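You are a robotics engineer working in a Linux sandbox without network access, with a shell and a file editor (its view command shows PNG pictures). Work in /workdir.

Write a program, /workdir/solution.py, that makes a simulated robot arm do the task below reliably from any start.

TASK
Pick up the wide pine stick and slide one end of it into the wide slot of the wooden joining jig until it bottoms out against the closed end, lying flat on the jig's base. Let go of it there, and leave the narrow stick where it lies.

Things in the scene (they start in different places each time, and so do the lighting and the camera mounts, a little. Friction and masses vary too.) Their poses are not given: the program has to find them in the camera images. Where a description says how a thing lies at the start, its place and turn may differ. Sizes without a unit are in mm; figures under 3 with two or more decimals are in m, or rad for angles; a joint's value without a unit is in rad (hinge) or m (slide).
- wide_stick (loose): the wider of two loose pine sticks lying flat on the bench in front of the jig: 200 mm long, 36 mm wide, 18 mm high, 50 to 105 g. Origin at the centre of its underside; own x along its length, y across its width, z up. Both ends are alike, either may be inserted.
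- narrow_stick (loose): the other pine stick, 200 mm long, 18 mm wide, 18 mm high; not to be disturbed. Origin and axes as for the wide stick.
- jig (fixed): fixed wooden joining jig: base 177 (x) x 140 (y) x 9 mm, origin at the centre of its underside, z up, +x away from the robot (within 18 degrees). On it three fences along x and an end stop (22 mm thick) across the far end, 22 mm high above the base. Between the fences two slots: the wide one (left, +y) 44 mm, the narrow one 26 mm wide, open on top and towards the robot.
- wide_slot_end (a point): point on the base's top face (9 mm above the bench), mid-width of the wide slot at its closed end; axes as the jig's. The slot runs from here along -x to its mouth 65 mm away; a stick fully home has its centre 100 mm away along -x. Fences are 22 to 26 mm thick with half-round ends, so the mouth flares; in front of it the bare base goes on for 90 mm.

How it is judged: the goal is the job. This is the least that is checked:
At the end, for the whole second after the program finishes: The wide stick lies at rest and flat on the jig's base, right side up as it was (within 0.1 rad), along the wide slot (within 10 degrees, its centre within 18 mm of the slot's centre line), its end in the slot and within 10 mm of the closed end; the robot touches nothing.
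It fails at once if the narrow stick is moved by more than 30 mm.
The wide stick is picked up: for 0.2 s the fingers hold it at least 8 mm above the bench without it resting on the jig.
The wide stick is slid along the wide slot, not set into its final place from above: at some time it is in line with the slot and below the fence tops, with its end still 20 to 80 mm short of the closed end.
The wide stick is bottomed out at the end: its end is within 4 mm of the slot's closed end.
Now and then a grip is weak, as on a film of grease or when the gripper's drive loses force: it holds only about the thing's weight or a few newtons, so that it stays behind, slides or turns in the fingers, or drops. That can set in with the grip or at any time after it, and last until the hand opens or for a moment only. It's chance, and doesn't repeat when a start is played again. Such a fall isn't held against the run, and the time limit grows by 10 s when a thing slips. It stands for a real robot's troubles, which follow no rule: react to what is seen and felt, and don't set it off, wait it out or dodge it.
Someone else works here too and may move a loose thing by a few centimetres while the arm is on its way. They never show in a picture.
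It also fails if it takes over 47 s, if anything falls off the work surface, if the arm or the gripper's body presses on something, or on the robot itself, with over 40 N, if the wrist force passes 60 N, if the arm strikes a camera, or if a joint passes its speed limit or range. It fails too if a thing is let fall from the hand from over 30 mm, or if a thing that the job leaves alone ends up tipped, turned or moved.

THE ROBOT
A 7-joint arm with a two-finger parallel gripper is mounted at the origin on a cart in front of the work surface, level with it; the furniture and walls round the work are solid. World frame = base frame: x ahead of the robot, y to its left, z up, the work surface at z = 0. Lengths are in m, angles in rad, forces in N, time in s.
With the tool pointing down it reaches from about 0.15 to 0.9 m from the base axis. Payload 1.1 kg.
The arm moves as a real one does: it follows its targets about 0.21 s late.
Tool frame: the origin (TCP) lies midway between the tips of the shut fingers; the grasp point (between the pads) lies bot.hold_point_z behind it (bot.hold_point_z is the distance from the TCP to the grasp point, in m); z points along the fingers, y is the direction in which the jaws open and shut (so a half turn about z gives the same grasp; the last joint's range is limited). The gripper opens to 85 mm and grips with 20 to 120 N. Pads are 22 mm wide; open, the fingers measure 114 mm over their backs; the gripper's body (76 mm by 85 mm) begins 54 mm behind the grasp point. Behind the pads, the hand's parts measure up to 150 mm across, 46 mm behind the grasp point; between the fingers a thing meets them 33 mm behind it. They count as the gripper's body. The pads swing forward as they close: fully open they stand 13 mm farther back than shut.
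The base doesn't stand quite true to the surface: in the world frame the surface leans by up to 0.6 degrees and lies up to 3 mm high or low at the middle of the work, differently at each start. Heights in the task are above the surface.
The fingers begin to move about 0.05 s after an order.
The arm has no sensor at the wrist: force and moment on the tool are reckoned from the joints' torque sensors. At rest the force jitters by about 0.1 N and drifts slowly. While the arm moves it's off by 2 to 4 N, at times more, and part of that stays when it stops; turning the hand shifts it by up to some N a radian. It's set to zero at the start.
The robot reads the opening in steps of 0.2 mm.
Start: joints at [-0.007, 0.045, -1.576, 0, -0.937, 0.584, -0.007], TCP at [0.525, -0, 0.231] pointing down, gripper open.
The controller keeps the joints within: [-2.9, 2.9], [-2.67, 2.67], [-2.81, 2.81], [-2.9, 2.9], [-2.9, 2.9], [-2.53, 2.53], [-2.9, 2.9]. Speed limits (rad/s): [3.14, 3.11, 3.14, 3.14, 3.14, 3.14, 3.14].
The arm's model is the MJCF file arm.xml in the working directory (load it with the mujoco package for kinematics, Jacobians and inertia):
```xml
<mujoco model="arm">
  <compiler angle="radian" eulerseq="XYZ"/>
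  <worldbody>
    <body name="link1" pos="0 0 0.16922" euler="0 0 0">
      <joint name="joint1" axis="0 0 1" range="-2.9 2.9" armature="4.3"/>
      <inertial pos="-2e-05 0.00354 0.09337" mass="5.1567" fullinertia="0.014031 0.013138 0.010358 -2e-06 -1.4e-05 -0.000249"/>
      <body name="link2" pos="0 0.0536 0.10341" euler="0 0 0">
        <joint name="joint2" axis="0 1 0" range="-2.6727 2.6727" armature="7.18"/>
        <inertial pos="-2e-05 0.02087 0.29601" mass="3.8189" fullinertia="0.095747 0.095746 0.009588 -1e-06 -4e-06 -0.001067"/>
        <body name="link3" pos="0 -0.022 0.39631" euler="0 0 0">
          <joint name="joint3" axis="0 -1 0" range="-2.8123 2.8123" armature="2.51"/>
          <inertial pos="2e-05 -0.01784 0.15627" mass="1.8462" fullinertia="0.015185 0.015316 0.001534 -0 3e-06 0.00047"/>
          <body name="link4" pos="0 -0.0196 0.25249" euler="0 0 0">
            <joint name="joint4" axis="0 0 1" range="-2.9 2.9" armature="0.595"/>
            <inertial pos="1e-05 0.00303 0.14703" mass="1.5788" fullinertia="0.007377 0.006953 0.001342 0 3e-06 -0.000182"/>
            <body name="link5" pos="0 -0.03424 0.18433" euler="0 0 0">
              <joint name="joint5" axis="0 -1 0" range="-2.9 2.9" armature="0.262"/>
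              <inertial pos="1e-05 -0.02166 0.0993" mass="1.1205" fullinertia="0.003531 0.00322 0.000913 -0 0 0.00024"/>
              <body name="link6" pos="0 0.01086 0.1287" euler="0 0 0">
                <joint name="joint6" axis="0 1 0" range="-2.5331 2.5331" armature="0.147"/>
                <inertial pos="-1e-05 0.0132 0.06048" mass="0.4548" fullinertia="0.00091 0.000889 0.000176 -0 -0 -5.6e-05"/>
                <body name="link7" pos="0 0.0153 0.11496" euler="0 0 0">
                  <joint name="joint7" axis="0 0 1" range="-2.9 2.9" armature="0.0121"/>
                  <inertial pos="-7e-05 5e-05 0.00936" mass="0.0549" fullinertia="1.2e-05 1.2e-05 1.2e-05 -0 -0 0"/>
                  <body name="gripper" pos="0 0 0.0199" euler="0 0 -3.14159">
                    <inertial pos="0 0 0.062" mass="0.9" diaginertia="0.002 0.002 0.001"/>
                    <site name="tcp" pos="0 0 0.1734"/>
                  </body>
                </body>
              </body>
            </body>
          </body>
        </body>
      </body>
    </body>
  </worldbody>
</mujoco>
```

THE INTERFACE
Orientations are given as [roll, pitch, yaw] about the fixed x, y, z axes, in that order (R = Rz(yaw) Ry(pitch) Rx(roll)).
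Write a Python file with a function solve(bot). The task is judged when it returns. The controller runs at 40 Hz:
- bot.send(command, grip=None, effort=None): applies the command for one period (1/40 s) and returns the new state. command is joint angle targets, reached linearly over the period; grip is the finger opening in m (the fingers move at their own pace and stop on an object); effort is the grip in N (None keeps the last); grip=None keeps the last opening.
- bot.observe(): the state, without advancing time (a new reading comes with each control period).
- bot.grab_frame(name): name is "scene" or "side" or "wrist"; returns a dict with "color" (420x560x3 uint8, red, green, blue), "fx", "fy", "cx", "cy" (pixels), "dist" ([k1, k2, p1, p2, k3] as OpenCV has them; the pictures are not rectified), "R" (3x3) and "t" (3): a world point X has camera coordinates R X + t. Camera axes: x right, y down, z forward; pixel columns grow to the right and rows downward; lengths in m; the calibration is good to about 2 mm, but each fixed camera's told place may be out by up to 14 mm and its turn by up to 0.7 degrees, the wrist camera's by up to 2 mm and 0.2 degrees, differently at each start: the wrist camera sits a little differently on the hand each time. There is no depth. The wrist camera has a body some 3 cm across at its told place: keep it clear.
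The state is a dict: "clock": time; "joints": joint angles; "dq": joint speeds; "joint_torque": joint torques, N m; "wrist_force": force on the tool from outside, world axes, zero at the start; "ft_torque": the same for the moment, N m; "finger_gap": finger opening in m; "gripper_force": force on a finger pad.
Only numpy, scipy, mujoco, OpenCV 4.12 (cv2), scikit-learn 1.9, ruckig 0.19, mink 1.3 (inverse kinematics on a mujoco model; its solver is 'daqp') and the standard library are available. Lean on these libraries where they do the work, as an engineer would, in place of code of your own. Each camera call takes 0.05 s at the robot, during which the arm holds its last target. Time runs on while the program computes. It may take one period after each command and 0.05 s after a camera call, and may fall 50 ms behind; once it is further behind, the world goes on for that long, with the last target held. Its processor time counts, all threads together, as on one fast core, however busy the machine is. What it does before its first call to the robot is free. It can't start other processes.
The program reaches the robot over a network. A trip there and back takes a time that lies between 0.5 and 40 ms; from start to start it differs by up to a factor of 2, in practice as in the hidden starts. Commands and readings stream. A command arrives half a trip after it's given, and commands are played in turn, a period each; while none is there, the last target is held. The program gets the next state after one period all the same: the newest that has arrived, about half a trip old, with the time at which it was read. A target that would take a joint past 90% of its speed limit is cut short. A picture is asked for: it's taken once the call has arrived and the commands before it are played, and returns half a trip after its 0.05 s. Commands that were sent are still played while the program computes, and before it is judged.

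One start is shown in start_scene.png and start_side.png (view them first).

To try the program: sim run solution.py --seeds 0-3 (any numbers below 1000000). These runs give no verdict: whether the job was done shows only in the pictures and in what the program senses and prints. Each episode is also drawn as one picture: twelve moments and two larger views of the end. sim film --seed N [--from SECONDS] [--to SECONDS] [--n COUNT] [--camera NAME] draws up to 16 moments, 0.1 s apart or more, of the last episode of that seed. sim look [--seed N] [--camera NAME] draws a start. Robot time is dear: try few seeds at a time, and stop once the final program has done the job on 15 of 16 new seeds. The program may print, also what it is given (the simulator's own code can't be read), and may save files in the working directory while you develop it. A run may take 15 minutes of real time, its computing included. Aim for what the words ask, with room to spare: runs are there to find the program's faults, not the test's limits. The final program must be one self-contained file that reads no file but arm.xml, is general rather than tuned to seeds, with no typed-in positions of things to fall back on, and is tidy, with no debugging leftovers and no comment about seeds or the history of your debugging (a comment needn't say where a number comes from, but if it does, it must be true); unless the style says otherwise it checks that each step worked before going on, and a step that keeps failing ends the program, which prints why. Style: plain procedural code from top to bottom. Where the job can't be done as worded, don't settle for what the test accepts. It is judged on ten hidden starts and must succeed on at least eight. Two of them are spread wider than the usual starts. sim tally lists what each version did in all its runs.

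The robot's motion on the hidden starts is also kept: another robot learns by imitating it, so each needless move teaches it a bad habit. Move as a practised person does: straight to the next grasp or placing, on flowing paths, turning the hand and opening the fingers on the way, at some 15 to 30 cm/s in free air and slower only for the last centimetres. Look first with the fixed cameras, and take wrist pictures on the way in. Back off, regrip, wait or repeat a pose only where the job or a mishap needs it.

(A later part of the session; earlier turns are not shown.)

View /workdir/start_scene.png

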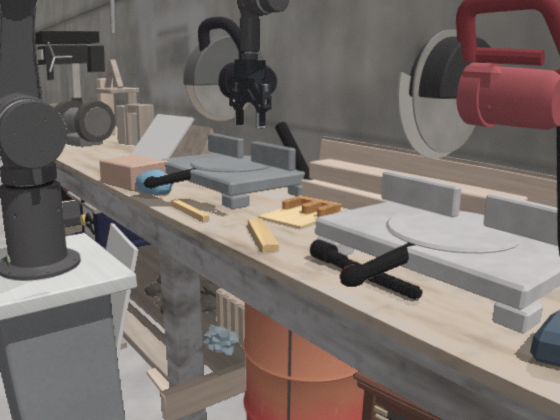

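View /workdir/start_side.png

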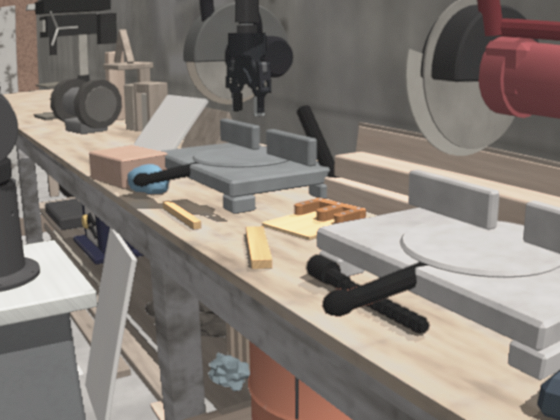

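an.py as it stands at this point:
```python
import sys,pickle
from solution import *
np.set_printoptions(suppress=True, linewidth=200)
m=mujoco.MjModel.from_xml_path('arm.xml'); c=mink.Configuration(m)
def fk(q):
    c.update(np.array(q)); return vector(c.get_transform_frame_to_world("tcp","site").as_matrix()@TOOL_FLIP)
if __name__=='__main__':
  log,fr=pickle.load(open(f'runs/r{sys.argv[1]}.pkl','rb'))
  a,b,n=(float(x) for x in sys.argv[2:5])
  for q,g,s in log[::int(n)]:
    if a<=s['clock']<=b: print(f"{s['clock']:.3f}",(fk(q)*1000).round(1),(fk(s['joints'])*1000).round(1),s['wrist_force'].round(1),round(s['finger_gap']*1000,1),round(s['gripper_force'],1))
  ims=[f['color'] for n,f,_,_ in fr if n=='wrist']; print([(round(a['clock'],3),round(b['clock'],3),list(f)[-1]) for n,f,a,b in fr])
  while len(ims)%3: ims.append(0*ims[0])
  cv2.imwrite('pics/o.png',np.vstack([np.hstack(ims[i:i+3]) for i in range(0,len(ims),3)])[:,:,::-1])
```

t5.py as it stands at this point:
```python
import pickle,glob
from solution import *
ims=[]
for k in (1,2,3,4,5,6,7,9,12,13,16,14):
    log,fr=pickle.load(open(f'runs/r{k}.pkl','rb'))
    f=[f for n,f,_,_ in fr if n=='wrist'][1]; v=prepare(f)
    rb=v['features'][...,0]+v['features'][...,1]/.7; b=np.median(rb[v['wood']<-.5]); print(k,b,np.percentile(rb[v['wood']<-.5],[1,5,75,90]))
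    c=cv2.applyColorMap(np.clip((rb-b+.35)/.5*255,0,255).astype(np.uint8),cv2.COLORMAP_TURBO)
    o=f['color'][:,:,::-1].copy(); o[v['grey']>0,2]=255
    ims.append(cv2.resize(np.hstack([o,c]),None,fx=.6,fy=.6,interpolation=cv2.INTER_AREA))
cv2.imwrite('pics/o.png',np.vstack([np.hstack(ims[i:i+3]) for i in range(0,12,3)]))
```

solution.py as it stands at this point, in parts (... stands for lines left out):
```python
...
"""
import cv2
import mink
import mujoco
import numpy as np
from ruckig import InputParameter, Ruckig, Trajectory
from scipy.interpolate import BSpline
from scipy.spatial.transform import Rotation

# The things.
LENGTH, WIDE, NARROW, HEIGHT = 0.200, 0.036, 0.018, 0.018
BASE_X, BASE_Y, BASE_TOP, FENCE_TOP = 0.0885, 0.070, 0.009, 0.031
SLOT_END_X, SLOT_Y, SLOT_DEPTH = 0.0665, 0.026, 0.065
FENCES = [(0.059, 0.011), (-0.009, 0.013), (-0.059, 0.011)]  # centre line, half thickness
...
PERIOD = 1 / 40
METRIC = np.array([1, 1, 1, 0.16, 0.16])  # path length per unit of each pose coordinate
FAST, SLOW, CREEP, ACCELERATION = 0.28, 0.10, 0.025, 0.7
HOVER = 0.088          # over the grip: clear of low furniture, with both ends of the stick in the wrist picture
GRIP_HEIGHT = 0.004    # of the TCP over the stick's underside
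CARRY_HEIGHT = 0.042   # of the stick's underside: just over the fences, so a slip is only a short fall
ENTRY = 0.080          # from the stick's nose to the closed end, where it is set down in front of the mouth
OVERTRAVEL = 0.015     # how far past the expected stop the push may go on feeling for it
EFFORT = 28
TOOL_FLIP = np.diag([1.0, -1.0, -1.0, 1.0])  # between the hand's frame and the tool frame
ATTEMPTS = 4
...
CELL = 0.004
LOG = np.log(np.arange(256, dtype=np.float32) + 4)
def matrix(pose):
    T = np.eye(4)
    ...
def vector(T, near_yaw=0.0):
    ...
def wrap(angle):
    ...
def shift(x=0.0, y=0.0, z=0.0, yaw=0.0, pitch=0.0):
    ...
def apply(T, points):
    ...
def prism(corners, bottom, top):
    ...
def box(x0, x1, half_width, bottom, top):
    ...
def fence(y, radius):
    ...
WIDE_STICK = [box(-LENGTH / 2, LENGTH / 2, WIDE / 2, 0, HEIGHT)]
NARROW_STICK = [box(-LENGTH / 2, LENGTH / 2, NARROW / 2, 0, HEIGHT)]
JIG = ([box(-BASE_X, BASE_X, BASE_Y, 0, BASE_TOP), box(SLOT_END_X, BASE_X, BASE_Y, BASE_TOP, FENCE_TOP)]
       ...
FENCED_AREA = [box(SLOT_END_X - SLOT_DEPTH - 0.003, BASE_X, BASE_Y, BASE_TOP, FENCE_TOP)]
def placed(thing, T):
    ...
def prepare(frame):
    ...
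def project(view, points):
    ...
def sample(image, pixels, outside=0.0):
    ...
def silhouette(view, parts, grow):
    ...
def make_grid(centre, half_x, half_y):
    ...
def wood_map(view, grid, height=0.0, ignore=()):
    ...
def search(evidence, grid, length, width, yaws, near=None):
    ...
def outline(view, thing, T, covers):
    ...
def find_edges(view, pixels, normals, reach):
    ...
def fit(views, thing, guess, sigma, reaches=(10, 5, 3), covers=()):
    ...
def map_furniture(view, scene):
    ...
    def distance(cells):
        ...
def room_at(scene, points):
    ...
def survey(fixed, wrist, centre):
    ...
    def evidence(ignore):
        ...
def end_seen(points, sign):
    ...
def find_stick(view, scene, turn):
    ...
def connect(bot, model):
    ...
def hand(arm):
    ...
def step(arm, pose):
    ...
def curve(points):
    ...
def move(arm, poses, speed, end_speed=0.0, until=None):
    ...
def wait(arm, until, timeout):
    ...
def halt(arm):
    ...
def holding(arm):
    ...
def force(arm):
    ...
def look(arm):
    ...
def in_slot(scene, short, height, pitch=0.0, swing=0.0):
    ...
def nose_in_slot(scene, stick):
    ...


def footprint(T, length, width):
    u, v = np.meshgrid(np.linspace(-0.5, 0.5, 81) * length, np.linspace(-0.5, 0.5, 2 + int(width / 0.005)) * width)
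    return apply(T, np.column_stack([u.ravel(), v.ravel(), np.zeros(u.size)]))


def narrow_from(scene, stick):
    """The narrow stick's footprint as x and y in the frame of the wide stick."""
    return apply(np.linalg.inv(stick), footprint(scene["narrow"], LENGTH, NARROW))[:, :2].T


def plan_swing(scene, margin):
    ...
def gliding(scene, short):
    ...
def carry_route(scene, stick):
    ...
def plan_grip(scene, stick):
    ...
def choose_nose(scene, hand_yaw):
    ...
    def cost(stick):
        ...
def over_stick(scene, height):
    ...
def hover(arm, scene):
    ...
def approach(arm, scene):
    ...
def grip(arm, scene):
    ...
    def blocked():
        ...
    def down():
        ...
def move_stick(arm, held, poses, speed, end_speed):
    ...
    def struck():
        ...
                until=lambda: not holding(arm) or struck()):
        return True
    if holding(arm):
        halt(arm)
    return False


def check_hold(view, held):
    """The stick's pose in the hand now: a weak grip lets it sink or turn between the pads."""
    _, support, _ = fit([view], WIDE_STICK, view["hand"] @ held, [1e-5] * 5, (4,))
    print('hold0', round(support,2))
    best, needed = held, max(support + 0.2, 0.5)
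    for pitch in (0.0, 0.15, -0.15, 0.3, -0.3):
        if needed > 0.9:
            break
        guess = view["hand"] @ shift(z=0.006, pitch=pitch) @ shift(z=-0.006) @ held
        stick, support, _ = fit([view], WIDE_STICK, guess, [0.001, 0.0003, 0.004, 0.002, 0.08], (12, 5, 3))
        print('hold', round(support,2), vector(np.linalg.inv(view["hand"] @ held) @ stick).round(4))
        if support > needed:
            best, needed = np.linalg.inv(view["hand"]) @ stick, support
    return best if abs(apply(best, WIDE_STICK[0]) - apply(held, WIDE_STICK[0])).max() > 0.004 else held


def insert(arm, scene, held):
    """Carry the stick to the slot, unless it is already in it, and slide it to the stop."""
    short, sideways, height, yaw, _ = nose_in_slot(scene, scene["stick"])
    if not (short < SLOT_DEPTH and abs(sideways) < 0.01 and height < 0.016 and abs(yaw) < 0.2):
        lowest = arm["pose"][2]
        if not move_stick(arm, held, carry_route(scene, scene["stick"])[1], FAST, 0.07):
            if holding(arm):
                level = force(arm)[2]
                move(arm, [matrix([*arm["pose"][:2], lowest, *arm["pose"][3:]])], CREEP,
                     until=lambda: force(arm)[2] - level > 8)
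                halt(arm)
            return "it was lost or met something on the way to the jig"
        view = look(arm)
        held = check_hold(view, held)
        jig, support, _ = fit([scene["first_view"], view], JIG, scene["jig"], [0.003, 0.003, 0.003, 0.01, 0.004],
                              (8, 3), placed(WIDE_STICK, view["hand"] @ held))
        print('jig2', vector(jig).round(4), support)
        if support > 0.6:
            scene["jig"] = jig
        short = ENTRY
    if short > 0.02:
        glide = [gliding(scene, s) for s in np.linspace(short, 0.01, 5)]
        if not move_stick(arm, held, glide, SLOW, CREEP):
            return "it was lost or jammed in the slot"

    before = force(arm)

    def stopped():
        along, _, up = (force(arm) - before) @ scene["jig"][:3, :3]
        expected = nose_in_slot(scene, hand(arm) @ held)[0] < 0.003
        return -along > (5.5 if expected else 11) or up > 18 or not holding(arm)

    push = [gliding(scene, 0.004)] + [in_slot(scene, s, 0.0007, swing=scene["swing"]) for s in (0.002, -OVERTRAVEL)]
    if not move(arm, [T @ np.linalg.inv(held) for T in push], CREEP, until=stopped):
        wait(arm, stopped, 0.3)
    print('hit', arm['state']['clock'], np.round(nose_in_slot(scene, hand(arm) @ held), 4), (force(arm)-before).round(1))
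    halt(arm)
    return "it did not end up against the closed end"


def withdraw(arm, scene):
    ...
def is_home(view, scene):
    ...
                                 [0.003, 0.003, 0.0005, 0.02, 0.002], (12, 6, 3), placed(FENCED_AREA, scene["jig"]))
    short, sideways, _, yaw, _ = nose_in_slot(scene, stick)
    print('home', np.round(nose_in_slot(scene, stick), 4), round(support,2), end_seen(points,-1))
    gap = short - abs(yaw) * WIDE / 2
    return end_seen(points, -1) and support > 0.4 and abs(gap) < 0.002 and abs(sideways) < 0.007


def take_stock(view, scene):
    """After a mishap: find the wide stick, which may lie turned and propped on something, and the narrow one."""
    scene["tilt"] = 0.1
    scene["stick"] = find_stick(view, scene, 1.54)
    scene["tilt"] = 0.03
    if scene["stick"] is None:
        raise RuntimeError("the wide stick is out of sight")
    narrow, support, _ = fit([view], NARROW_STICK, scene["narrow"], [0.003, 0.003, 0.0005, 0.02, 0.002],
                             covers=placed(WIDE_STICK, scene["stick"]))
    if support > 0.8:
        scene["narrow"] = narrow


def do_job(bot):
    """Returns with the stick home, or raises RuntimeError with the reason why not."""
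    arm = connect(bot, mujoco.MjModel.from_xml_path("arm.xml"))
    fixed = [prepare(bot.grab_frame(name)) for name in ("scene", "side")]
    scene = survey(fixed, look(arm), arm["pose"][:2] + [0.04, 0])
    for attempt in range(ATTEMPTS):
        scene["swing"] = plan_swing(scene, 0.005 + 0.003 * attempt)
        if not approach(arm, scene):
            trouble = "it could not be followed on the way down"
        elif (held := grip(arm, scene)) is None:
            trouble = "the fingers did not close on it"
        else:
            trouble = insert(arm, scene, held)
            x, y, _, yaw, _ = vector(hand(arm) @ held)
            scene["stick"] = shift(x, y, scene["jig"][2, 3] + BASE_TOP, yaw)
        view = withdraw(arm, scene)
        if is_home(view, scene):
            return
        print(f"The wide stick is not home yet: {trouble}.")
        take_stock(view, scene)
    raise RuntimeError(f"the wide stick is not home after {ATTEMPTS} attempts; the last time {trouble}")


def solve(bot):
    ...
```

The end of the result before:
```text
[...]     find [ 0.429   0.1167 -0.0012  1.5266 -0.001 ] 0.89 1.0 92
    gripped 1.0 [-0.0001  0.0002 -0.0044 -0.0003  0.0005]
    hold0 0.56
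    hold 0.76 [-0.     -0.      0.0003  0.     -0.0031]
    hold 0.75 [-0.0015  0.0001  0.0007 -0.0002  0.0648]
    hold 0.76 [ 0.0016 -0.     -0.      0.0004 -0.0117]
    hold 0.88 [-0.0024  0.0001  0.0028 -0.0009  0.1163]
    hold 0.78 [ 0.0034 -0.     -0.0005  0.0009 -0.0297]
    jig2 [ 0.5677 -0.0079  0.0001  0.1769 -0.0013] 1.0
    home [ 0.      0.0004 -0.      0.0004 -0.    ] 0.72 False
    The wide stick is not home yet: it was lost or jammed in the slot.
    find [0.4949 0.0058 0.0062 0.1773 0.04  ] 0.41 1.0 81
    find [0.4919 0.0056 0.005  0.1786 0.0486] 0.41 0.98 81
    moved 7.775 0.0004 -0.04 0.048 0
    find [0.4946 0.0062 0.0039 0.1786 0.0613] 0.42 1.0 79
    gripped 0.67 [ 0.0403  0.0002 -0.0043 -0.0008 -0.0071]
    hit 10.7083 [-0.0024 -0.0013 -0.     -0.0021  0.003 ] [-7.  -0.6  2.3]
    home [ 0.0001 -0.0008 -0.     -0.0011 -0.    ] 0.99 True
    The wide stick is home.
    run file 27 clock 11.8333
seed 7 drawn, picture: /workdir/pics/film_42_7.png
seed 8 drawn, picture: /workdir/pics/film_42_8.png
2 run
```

```bash
cd /workdir; python an.py 24 7.3 8.6 2 | cut -c1-140; python an.py 28 2.9 3.9 3 | cut -c1-140; python an.py 27 5.2 6.8 2 | cut -c1-140
```

View /workdir/pics/o.png

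```text
7.317 [535.3   8.6   8.9 -90.1 -56.7] [535.2   8.6  17.7 -90.1 -55.2] [ 0.  -0.4  0.8] 66.0 0.0
7.367 [535.3   8.6   8.9 -90.1 -56.7] [534.8   8.6  14.3 -90.1 -54.5] [ 0.  -1.8  0.1] 66.0 0.0
7.417 [535.3   8.6   8.9 -90.1 -56.7] [534.5   8.6  11.9 -90.1 -54.2] [-0.2 -2.8  1.1] 66.0 0.0
7.467 [535.3   8.6   8.9 -90.1 -56.7] [534.6   8.6  10.5 -90.1 -54.5] [-0.7 -3.1  2.2] 63.6 0.0
7.517 [535.3   8.6   8.9 -90.1 -56.7] [534.9   8.6   9.9 -90.1 -55.3] [-1.7 -3.   1.6] 56.6 0.0
7.567 [535.3   8.6   8.9 -90.1 -56.7] [535.2   8.6   9.6 -90.1 -56.1] [-2.2 -2.7  1.4] 49.1 0.0
7.617 [535.3   8.6   8.9 -90.1 -56.7] [535.4   8.6   9.5 -90.1 -56.7] [-2.5 -3.1  1.5] 41.7 0.0
7.667 [535.3   8.6   8.9 -90.1 -56.7] [535.6   8.6   9.6 -90.1 -57.3] [-4.6 -1.7  5.5] 35.2 29.0
7.800 [535.3   8.6   9.  -90.1 -56.5] [535.7   8.6   9.5 -90.  -57.5] [-4.4 -2.2  8.9] 35.2 29.6
7.850 [535.4   8.6  10.2 -90.1 -54.6] [535.7   8.6   9.5 -90.  -57.5] [-4.2 -2.4  8.9] 35.2 29.6
7.900 [535.4   8.6  13.  -90.1 -50.2] [535.7   8.6   9.5 -90.  -57.7] [-3.3 -2.1  3.2] 35.2 29.1
7.950 [535.5   8.6  17.6 -90.1 -42.9] [535.7   8.6   9.5 -90.  -57.7] [-2.4 -2.   0.6] 35.7 9.7
8.000 [535.6   8.6  23.9 -89.9 -33. ] [535.7   8.6   9.5 -90.  -57.7] [-2.5 -1.8  0.7] 35.9 3.6
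8.050 [535.9   8.6  31.6 -89.6 -20.8] [535.3   8.6   9.7 -90.  -55.7] [-1.3 -1.7  0.8] 35.9 3.2
8.100 [536.3   8.6  39.8 -88.8  -7.9] [533.5   8.5  11.1 -90.  -47. ] [-3.2 -0.3 -1. ] 35.9 3.0
8.150 [539.2   8.8  44.7 -79.9   0.1] [532.4   8.5  14.4 -88.7 -36.8] [-1.6  0.2 -1.6] 35.9 2.7
8.200 [539.9   8.8  38.4 -77.7  -0. ] [532.5   8.5  19.4 -87.1 -26.8] [-3.1 -2.7 -0.5] 35.9 2.1
8.250 [540.    8.8  33.6 -77.4  -0. ] [533.8   8.5  25.7 -84.5 -18.1] [-2.2 -1.5 -0.9] 35.7 0.1
8.300 [540.    8.8  29.9 -77.3  -0. ] [537.    8.8  31.8 -82.  -15.4] [-3.  -2.1 -0.5] 27.9 0.0
8.350 [540.    8.8  29.4 -77.3  -0. ] [540.5   9.1  36.1 -80.1 -16.4] [-2.2 -1.9 -0. ] 19.8 0.0
8.400 [540.    8.8  34.1 -77.3  -0. ] [542.3   9.2  37.1 -78.7 -15.7] [-2.6 -2.3  1.1] 19.2 0.0
8.450 [540.    8.8  40.4 -77.3  -0. ] [542.    9.1  35.5 -77.9 -11.7] [-2.4 -1.8  0.8] 26.3 0.0
8.500 [540.    8.8  48.5 -77.3  -0. ] [540.6   9.1  33.7 -77.5  -6. ] [-2.7 -1.4 -0.3] 33.9 0.0
8.550 [540.    8.8  58.3 -77.3  -0. ] [539.1   9.   33.4 -77.3  -0.9] [-1.7 -1.3  0.3] 41.3 0.0
8.600 [540.    8.8  69.8 -77.3  -0. ] [538.    8.9  34.6 -77.2   3.8] [-1.8 -1.9 -1.4] 48.8 0.0
[(0.0, 0.067, 't'), (0.067, 0.142, 't'), (0.142, 0.217, 't'), (1.792, 1.867, 't'), (2.417, 2.492, 't'), (3.292, 3.367, 't'), (4.442, 4.517, 
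2.942 [ 526.9 -147.4    3.6  312.     0.7] [ 526.4 -147.1    5.3  311.8    1.7] [1.  0.7 1.3] 62.4 0.0
3.017 [ 526.9 -147.4    3.6  312.     0.7] [ 526.8 -147.2    4.5  311.8    1. ] [0.2 0.6 2.1] 51.7 0.0
3.092 [ 526.9 -147.4    3.6  312.     0.7] [ 527.1 -147.4    4.3  312.     0.5] [-0.1  0.8  1. ] 40.4 0.0
3.233 [ 526.9 -147.4    3.6  312.     0.7] [ 527.5 -147.6    4.4  312.1   -0.4] [-2.   1.7 12.2] 35.2 30.2
3.308 [ 526.9 -147.4    5.   312.     0.7] [ 527.5 -147.6    4.3  312.1   -0.5] [-0.6  1.5  1.5] 35.2 29.1
3.383 [ 527.  -147.1   10.   311.4    0.5] [ 527.5 -147.6    4.2  312.1   -0.5] [-0.2  1.   0.9] 35.9 6.7
3.458 [ 527.2 -145.6   18.9  307.7    0.1] [ 527.5 -147.6    4.2  312.1   -0.5] [0.1 1.2 0.5] 35.9 1.9
3.533 [ 527.6 -140.4   30.6  295.3   -0.3] [ 527.2 -147.5    4.8  312.1   -0.1] [0.7 0.7 0. ] 35.9 1.5
3.608 [ 528.3 -128.3   41.4  266.5   -0.7] [ 524.2 -146.5    8.9  306.7    5.1] [-1.  -0.1 -2.6] 35.9 1.5
3.683 [ 529.2 -110.    47.   223.3   -0.9] [ 523.4 -143.5   17.7  294.8    6.6] [-2.5 -0.6 -2.3] 35.9 0.1
3.758 [530.1 -90.3  48.6 176.6  -1. ] [ 525.7 -136.2   28.6  274.     2.8] [-0.3 -2.  -0.6] 25.2 0.0
3.833 [530.5 -80.7  64.8 154.   -1. ] [ 528.  -123.9   37.4  243.6   -0.5] [-0.1 -0.5 -0.7] 22.1 0.0
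[(0.0, 0.058, 't'), (0.058, 0.133, 't'), (0.133, 0.2, 't'), (1.725, 1.8, 't'), (2.3, 2.367, 't'), (3.142, 3.208, 't'), (4.433, 4.508, 't'), 
5.208 [448.3  -3.   34.2 178.8  -0.1] [444.9   5.6  46.7 381.6  -2.9] [1.4 2.9 0.1] 35.2 28.8
5.342 [448.5  -3.1  30.7 175.6  -0. ] [445.9   0.6  41.9 256.    0.5] [ 0.3  0.6 -0.4] 35.2 28.8
5.392 [450.5  -2.8  27.2 174.9   0.4] [446.7  -0.5  40.  228.8  -0.2] [-0.3  1.2 -0.2] 35.2 28.8
5.442 [454.7  -2.   25.  177.1  -0.3] [447.4  -1.2  38.4 210.2  -0.7] [1.4 1.8 2.4] 35.2 28.8
5.492 [459.6  -1.1  24.  177.9  -3.8] [448.5  -1.6  36.8 197.6  -1.9] [1.3 2.8 0.9] 35.2 28.8
5.542 [464.4  -0.3  23.5 178.   -8.6] [449.6  -1.8  34.2 189.5  -2.3] [1.1 2.3 0.1] 35.2 28.8
5.592 [469.1   0.6  22.5 178.  -18.3] [450.5  -1.8  30.9 184.5  -0.6] [ 0.3  2.4 -1.8] 35.2 28.8
5.642 [473.3   1.3  21.1 178.  -32.7] [452.6  -1.8  28.1 181.1   0.1] [ 0.6  0.9 -0.2] 35.2 28.8
5.692 [477.    2.   19.4 178.  -50.4] [456.3  -1.9  26.  179.1  -2.5] [ 0.4  0.4 -2.7] 35.2 28.8
5.742 [480.4   2.6  17.5 178.  -70.1] [461.   -1.9  24.5 178.1  -8.7] [-0.5  0.1 -1. ] 35.2 28.8
5.792 [483.9   3.2  15.7 178.  -88.9] [465.9  -1.4  23.1 177.3 -18.4] [ 2.1  0.4 -0.7] 35.2 28.8
5.842 [ 488.     4.    14.2  178.  -104.6] [470.8  -0.4  22.1 175.9 -31.3] [-0.7  0.5 -2.4] 35.2 28.8
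5.892 [ 492.5    4.8   13.2  178.  -115. ] [476.8   0.9  21.7 176.9 -49.2] [-0.5  1.3 -0.4] 35.2 28.8
5.942 [ 497.5    5.6   12.9  178.  -118.1] [481.5   2.2  20.4 178.  -66.3] [1.2 0.2 1.8] 35.2 28.8
5.992 [ 502.4    6.5   12.9  178.  -118.1] [484.4   3.5  18.3 178.9 -79.9] [-1.4 -0.5 -0.7] 35.2 28.8
6.042 [ 507.4    7.4   12.9  178.  -118.1] [487.1   4.5  16.7 179.  -91.3] [-1.4 -1.8 -1.8] 35.2 28.8
6.092 [ 512.4    8.3   12.9  178.  -118.1] [ 490.5    5.2   15.6  178.8 -100.5] [ 0.5 -0.6  0.3] 35.2 28.8
6.142 [ 516.9    9.1   12.9  178.  -118.1] [ 493.2    5.6   13.8  178.1 -105.2] [ 1.  -1.5 -0.1] 39.9 0.0
6.192 [ 520.5    9.8   13.2  178.  -118.1] [ 496.3    5.8   12.4  177.6 -106.7] [-1.1 -0.2 -1.5] 45.5 0.0
6.242 [ 523.5   10.3   16.2  178.  -118.1] [ 501.1    6.    11.9  177.6 -109.6] [-0.2  0.4 -1. ] 45.9 0.0
6.292 [ 525.2   10.6   21.6  178.  -118.1] [ 507.     6.5   12.   177.  -113.8] [-0.7  2.1 -0.1] 45.9 0.0
6.342 [ 526.    10.7   29.1  178.  -118.1] [ 512.8    7.2   12.5  176.8 -118. ] [-0.4  3.1 -0.3] 45.9 0.0
6.392 [ 525.9   10.7   38.4  178.  -118.1] [ 517.     8.    13.8  176.9 -118.7] [-0.1  1.5 -1.3] 50.6 0.0
6.442 [ 525.1   10.6   49.4  178.  -118.1] [ 520.4    8.8   16.4  177.  -119.2] [ 1.4  0.6 -2.8] 52.0 0.0
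6.492 [ 523.6   10.3   62.1  178.  -117.7] [ 523.1    9.5   20.2  177.1 -119.5] [ 2.5 -0.8 -2.8] 52.0 0.0
6.542 [ 521.1    9.9   75.7  178.  -113. ] [ 523.7   10.    25.2  177.1 -116.4] [ 0.3 -1.1 -3.2] 52.0 0.0
6.592 [ 517.7    9.4   89.2  178.  -102.2] [ 523.4   10.4   32.5  177.1 -113.6] [ 1.1  0.1 -4.3] 52.0 0.0
6.642 [513.7   8.8 101.6 177.9 -86.7] [ 522.9   10.6   42.3  176.9 -112.5] [ 0.7  0.5 -3. ] 52.0 0.0
6.692 [509.5   8.1 112.2 177.8 -69. ] [ 522.2   10.8   54.   176.5 -111.3] [ 1.9  2.7 -3.4] 52.0 0.0
6.742 [505.5   7.6 120.9 177.8 -51.1] [ 520.9   11.1   66.7  175.9 -108.1] [ 2.2  1.8 -2.5] 52.0 0.0
6.792 [502.    7.  127.8 177.7 -34.7] [ 519.    11.2   79.4  175.6 -101.3] [ 1.1  0.8 -2.6] 52.0 0.0
[(0.0, 0.067, 't'), (0.067, 0.15, 't'), (0.15, 0.233, 't'), (2.175, 2.267, 't'), (2.792, 2.875, 't'), (3.725, 3.808, 't'), (5.233, 5.317, 't
```

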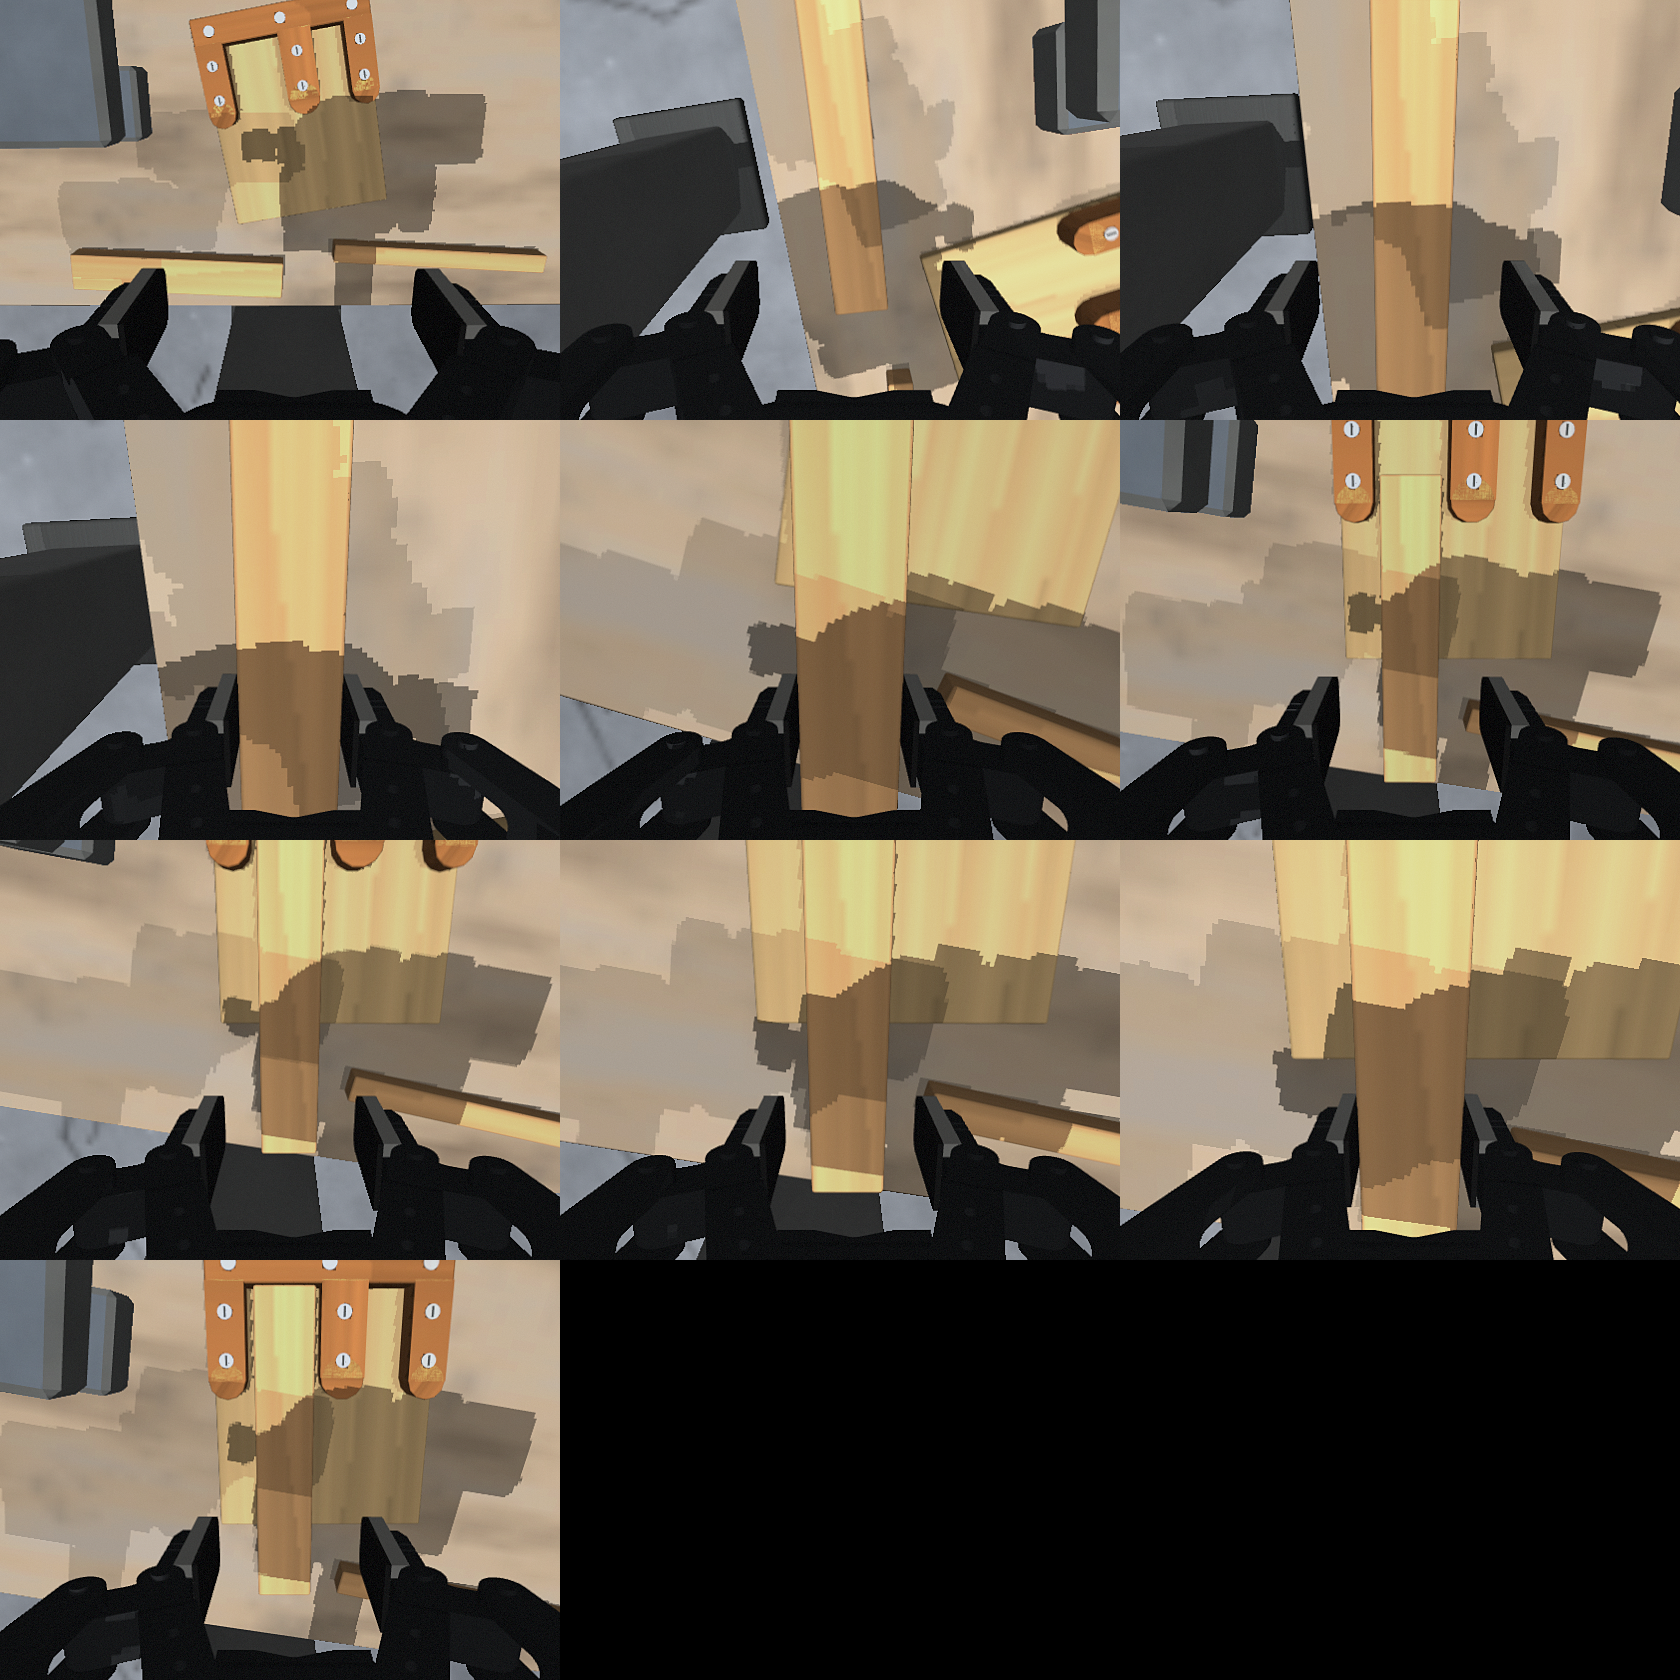

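```bash
cd /workdir; python - <<'E'
s=open('solution.py').read()
def rep(a,b):
    global s
    assert s.count(a)==1,a
    s=s.replace(a,b)
def between(a,b,new):
    global s
    i=s.index(a); j=s.index(b,i) if b else len(s)
    s=s[:i]+new+s[j:]
rep("from scipy.spatial.transform","from scipy.spatial import Delaunay\nfrom scipy.spatial.transform")
between("def check_hold","def insert",'''def check_hold(view, held):
    """The stick's pose in the hand now: a weak grip lets it sink or turn between the pads.

    Its edges are faint over the jig's base, so the old pose stands unless it plainly does not fit.
    """
    _, support, _ = fit([view], WIDE_STICK, view["hand"] @ held, [1e-4, 3e-4, 5e-4, 0.002, 0.005], (4, 3))
    print('hold0', round(support,2))
    if support > 0.5:
        return held
    best, needed = held, 0.75
    for pitch in (0.0, 0.15, -0.15, 0.3, -0.3):
        guess = view["hand"] @ shift(z=0.006, pitch=pitch) @ shift(z=-0.006) @ held
        stick, support, _ = fit([view], WIDE_STICK, guess, [1e-4, 3e-4, 0.004, 0.002, 0.08], (12, 5, 3))
        if support > needed:
            best, needed = np.linalg.inv(view["hand"]) @ stick, support
    return best


''')
between("def take_stock","def do_job",'''def take_stock(view, scene):
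    """After a mishap: find the wide stick, which may lie turned and propped on something, and the narrow one."""
    scene["tilt"] = 0.1
    stick = find_stick(view, scene, 1.54)
    if stick is None:
        raise RuntimeError("the wide stick is out of sight")
    narrow, support, _ = fit([view], NARROW_STICK, scene["narrow"], [0.003, 0.003, 0.0005, 0.02, 0.002],
                             covers=placed(WIDE_STICK, stick))
    if support > 0.8:
        scene["narrow"] = narrow

    # One picture gives height and tilt only roughly; what lies under the stick gives them better.
    settled = resting(scene, stick)
    print('rest', vector(stick).round(4), vector(settled).round(4))
    if abs(apply(settled, WIDE_STICK[0]) - apply(stick, WIDE_STICK[0])).max() < 0.013:
        scene["stick"], scene["tilt"] = settled, 0.004
    else:
        scene["stick"], scene["tilt"] = stick, 0.03


''')
rep("def narrow_from(",'''def resting(scene, stick):
    """The stick at the height and pitch at which its middle is lowest on what lies beneath it."""
    x, y, _, yaw, _ = vector(stick)
    points = footprint(shift(x, y, 0, yaw), LENGTH - 0.003, WIDE - 0.004)[:, :2]
    ground = np.full(len(points), scene["jig"][2, 3])
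    for part in placed(JIG, scene["jig"]) + placed(NARROW_STICK, scene["narrow"]):
        top = part[len(part) // 2:]
        over = Delaunay(top[:, :2]).find_simplex(points) >= 0
        ground[over] = np.maximum(ground[over], top[:, 2].mean())
    slopes = np.linspace(-0.3, 0.3, 121)
    middle = (ground + np.outer(slopes, (points - [x, y]) @ [np.cos(yaw), np.sin(yaw)])).max(1)
    return shift(x, y, middle.min(), yaw, np.arctan(slopes[middle.argmin()]))


def narrow_from(''')
rep("if not (short < SLOT_DEPTH and abs(sideways)","if not (short < ENTRY + 0.01 and abs(sideways)")
rep("unless it is already in it,","unless it already lies in line with it,")
open('solution.py','w').write(s)
E
cat > t6.py <<'E'
import pickle,glob,io,contextlib
from an import *
for k in range(29):
    log,fr=pickle.load(open(f'runs/r{k}.pkl','rb'))
    W=[(f,a) for n,f,a,_ in fr if n=='wrist']
    if len(W)<5: continue
    def V(f):
        v=prepare(f); C=np.block([[v["R"], v["t"][:, None]], [np.eye(4)[3]]]); return v,C
    v,C=V(W[0][0]); mount=C@matrix(fk(W[0][1]['joints']))
    def H(i): v,C=V(W[i][0]); return dict(v,hand=np.linalg.inv(C)@mount)
    for i in range(1,len(W)-1):
        if all(abs(W[j][1]['finger_gap']-.036)<.003 for j in(i,i+1)):
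            g,h=H(i),H(i+1); st,su,_=fit([g],WIDE_STICK,g['hand']@shift(z=-.0048),[1e-4,.003,.001,.03,.004],(12,5,3)); held=np.linalg.inv(g['hand'])@st
            out=[]
            for p,dz in ((0,0),(.08,0),(-.12,0),(.25,0),(-.25,0),(0,.006)):
                o=io.StringIO()
                with contextlib.redirect_stdout(o): r=check_hold(h,shift(z=.006+dz,pitch=p)@shift(z=-.006)@held)
                out.append(o.getvalue().split()[1]+':%4.1f'%(1000*abs(apply(r,WIDE_STICK[0])-apply(held,WIDE_STICK[0])).max()))
            print(k,out)
E
python t6.py
```

```text
0 ['1.0: 0.0', '0.57: 8.0', '0.3: 1.4', '0.1: 2.8', '0.1: 3.1', '0.02: 0.4']
1 ['1.0: 0.0', '0.64: 8.0', '0.25: 1.4', '0.06: 6.7', '0.11: 3.0', '0.12: 0.9']
2 ['1.0: 0.0', '0.57: 8.0', '0.26: 1.3', '0.09: 3.0', '0.09: 2.9', '0.51: 6.0']
3 ['0.87: 0.0', '0.76: 8.0', '0.32: 0.6', '0.19: 0.6', '0.17: 2.9', '0.45: 3.4']
5 ['1.0: 0.0', '0.46: 0.9', '0.31: 1.5', '0.06: 2.6', '0.06: 2.8', '0.5: 0.9']
8 ['1.0: 0.0', '0.58: 8.0', '0.43: 0.3', '0.14: 1.0', '0.16: 1.1', '0.52: 6.0']
9 ['1.0: 0.0', '0.65: 8.0', '0.46: 0.3', '0.12: 4.9', '0.11: 2.8', '0.52: 6.0']
10 ['0.66: 0.0', '1.0: 8.0', '0.3: 8.2', '0.21:10.0', '0.19: 8.6', '0.56: 6.0']
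12 ['1.0: 0.0', '0.53: 8.0', '0.37: 1.8', '0.06: 2.7', '0.11: 2.9', '0.0: 0.7']
13 ['0.89: 0.0', '0.31: 3.1', '0.57:12.1', '0.09: 3.0', '0.21: 3.2', '0.88: 6.0']
14 ['0.98: 0.0', '0.64: 8.0', '0.31: 1.4', '0.15: 2.9', '0.15: 2.9', '0.5: 3.1']
15 ['0.83: 0.0', '0.75: 8.0', '0.39: 2.1', '0.18: 1.5', '0.14: 1.9', '0.27: 2.0']
16 ['0.97: 0.0', '0.61: 8.0', '0.42: 2.9', '0.23: 3.3', '0.23: 2.7', '0.44: 2.3']
17 ['0.98: 0.0', '0.83: 8.0', '0.32: 3.1', '0.27: 1.0', '0.04: 2.9', '0.07: 1.6']
19 ['0.81: 0.0', '0.4: 3.4', '0.44: 2.5', '0.09: 3.8', '0.19: 4.9', '0.46: 4.7']
20 ['1.0: 0.0', '0.57: 8.0', '0.23: 1.3', '0.06: 2.7', '0.1: 2.9', '0.5: 1.4']
21 ['0.98: 0.0', '0.55: 8.0', '0.24: 0.6', '0.06: 1.3', '0.04: 0.8', '0.0: 1.0']
22 ['1.0: 0.0', '0.65: 8.0', '0.31: 1.2', '0.11: 2.5', '0.11: 2.7', '1.0: 6.0']
23 ['0.96: 0.0', '0.6: 8.0', '0.31: 2.9', '0.15: 7.0', '0.14: 2.7', '0.58: 6.0']
23 ['1.0: 0.0', '0.6: 8.0', '0.29: 1.2', '0.15: 2.9', '0.06: 2.6', '0.47: 1.7']
24 ['0.8: 0.0', '0.7: 8.0', '0.26: 3.7', '0.09: 2.3', '0.11: 1.1', '0.08: 5.1']
24 ['0.98: 0.0', '0.58: 8.0', '0.3: 0.4', '0.07: 1.3', '0.06: 0.7', '0.42: 0.8']
25 ['0.98: 0.0', '0.7: 8.0', '0.24: 0.5', '0.04: 2.7', '0.07: 0.5', '0.04: 2.4']
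25 ['1.0: 0.0', '0.64: 8.0', '0.29: 0.4', '0.04: 1.0', '0.06: 1.6', '0.0: 1.9']
26 ['0.87: 0.0', '0.71: 8.0', '0.26: 3.2', '0.19: 1.1', '0.13: 2.9', '0.48: 1.4']
26 ['0.78: 0.0', '0.55: 8.0', '0.33: 2.1', '0.11: 1.1', '0.11: 1.4', '0.44: 1.6']
27 ['0.71: 0.0', '0.93: 8.0', '0.4: 7.0', '0.21:12.8', '0.14: 7.7', '0.59: 6.0']
28 ['1.0: 0.0', '0.48: 0.9', '0.33: 1.4', '0.04: 2.6', '0.06: 2.8', '0.52: 6.0']
```

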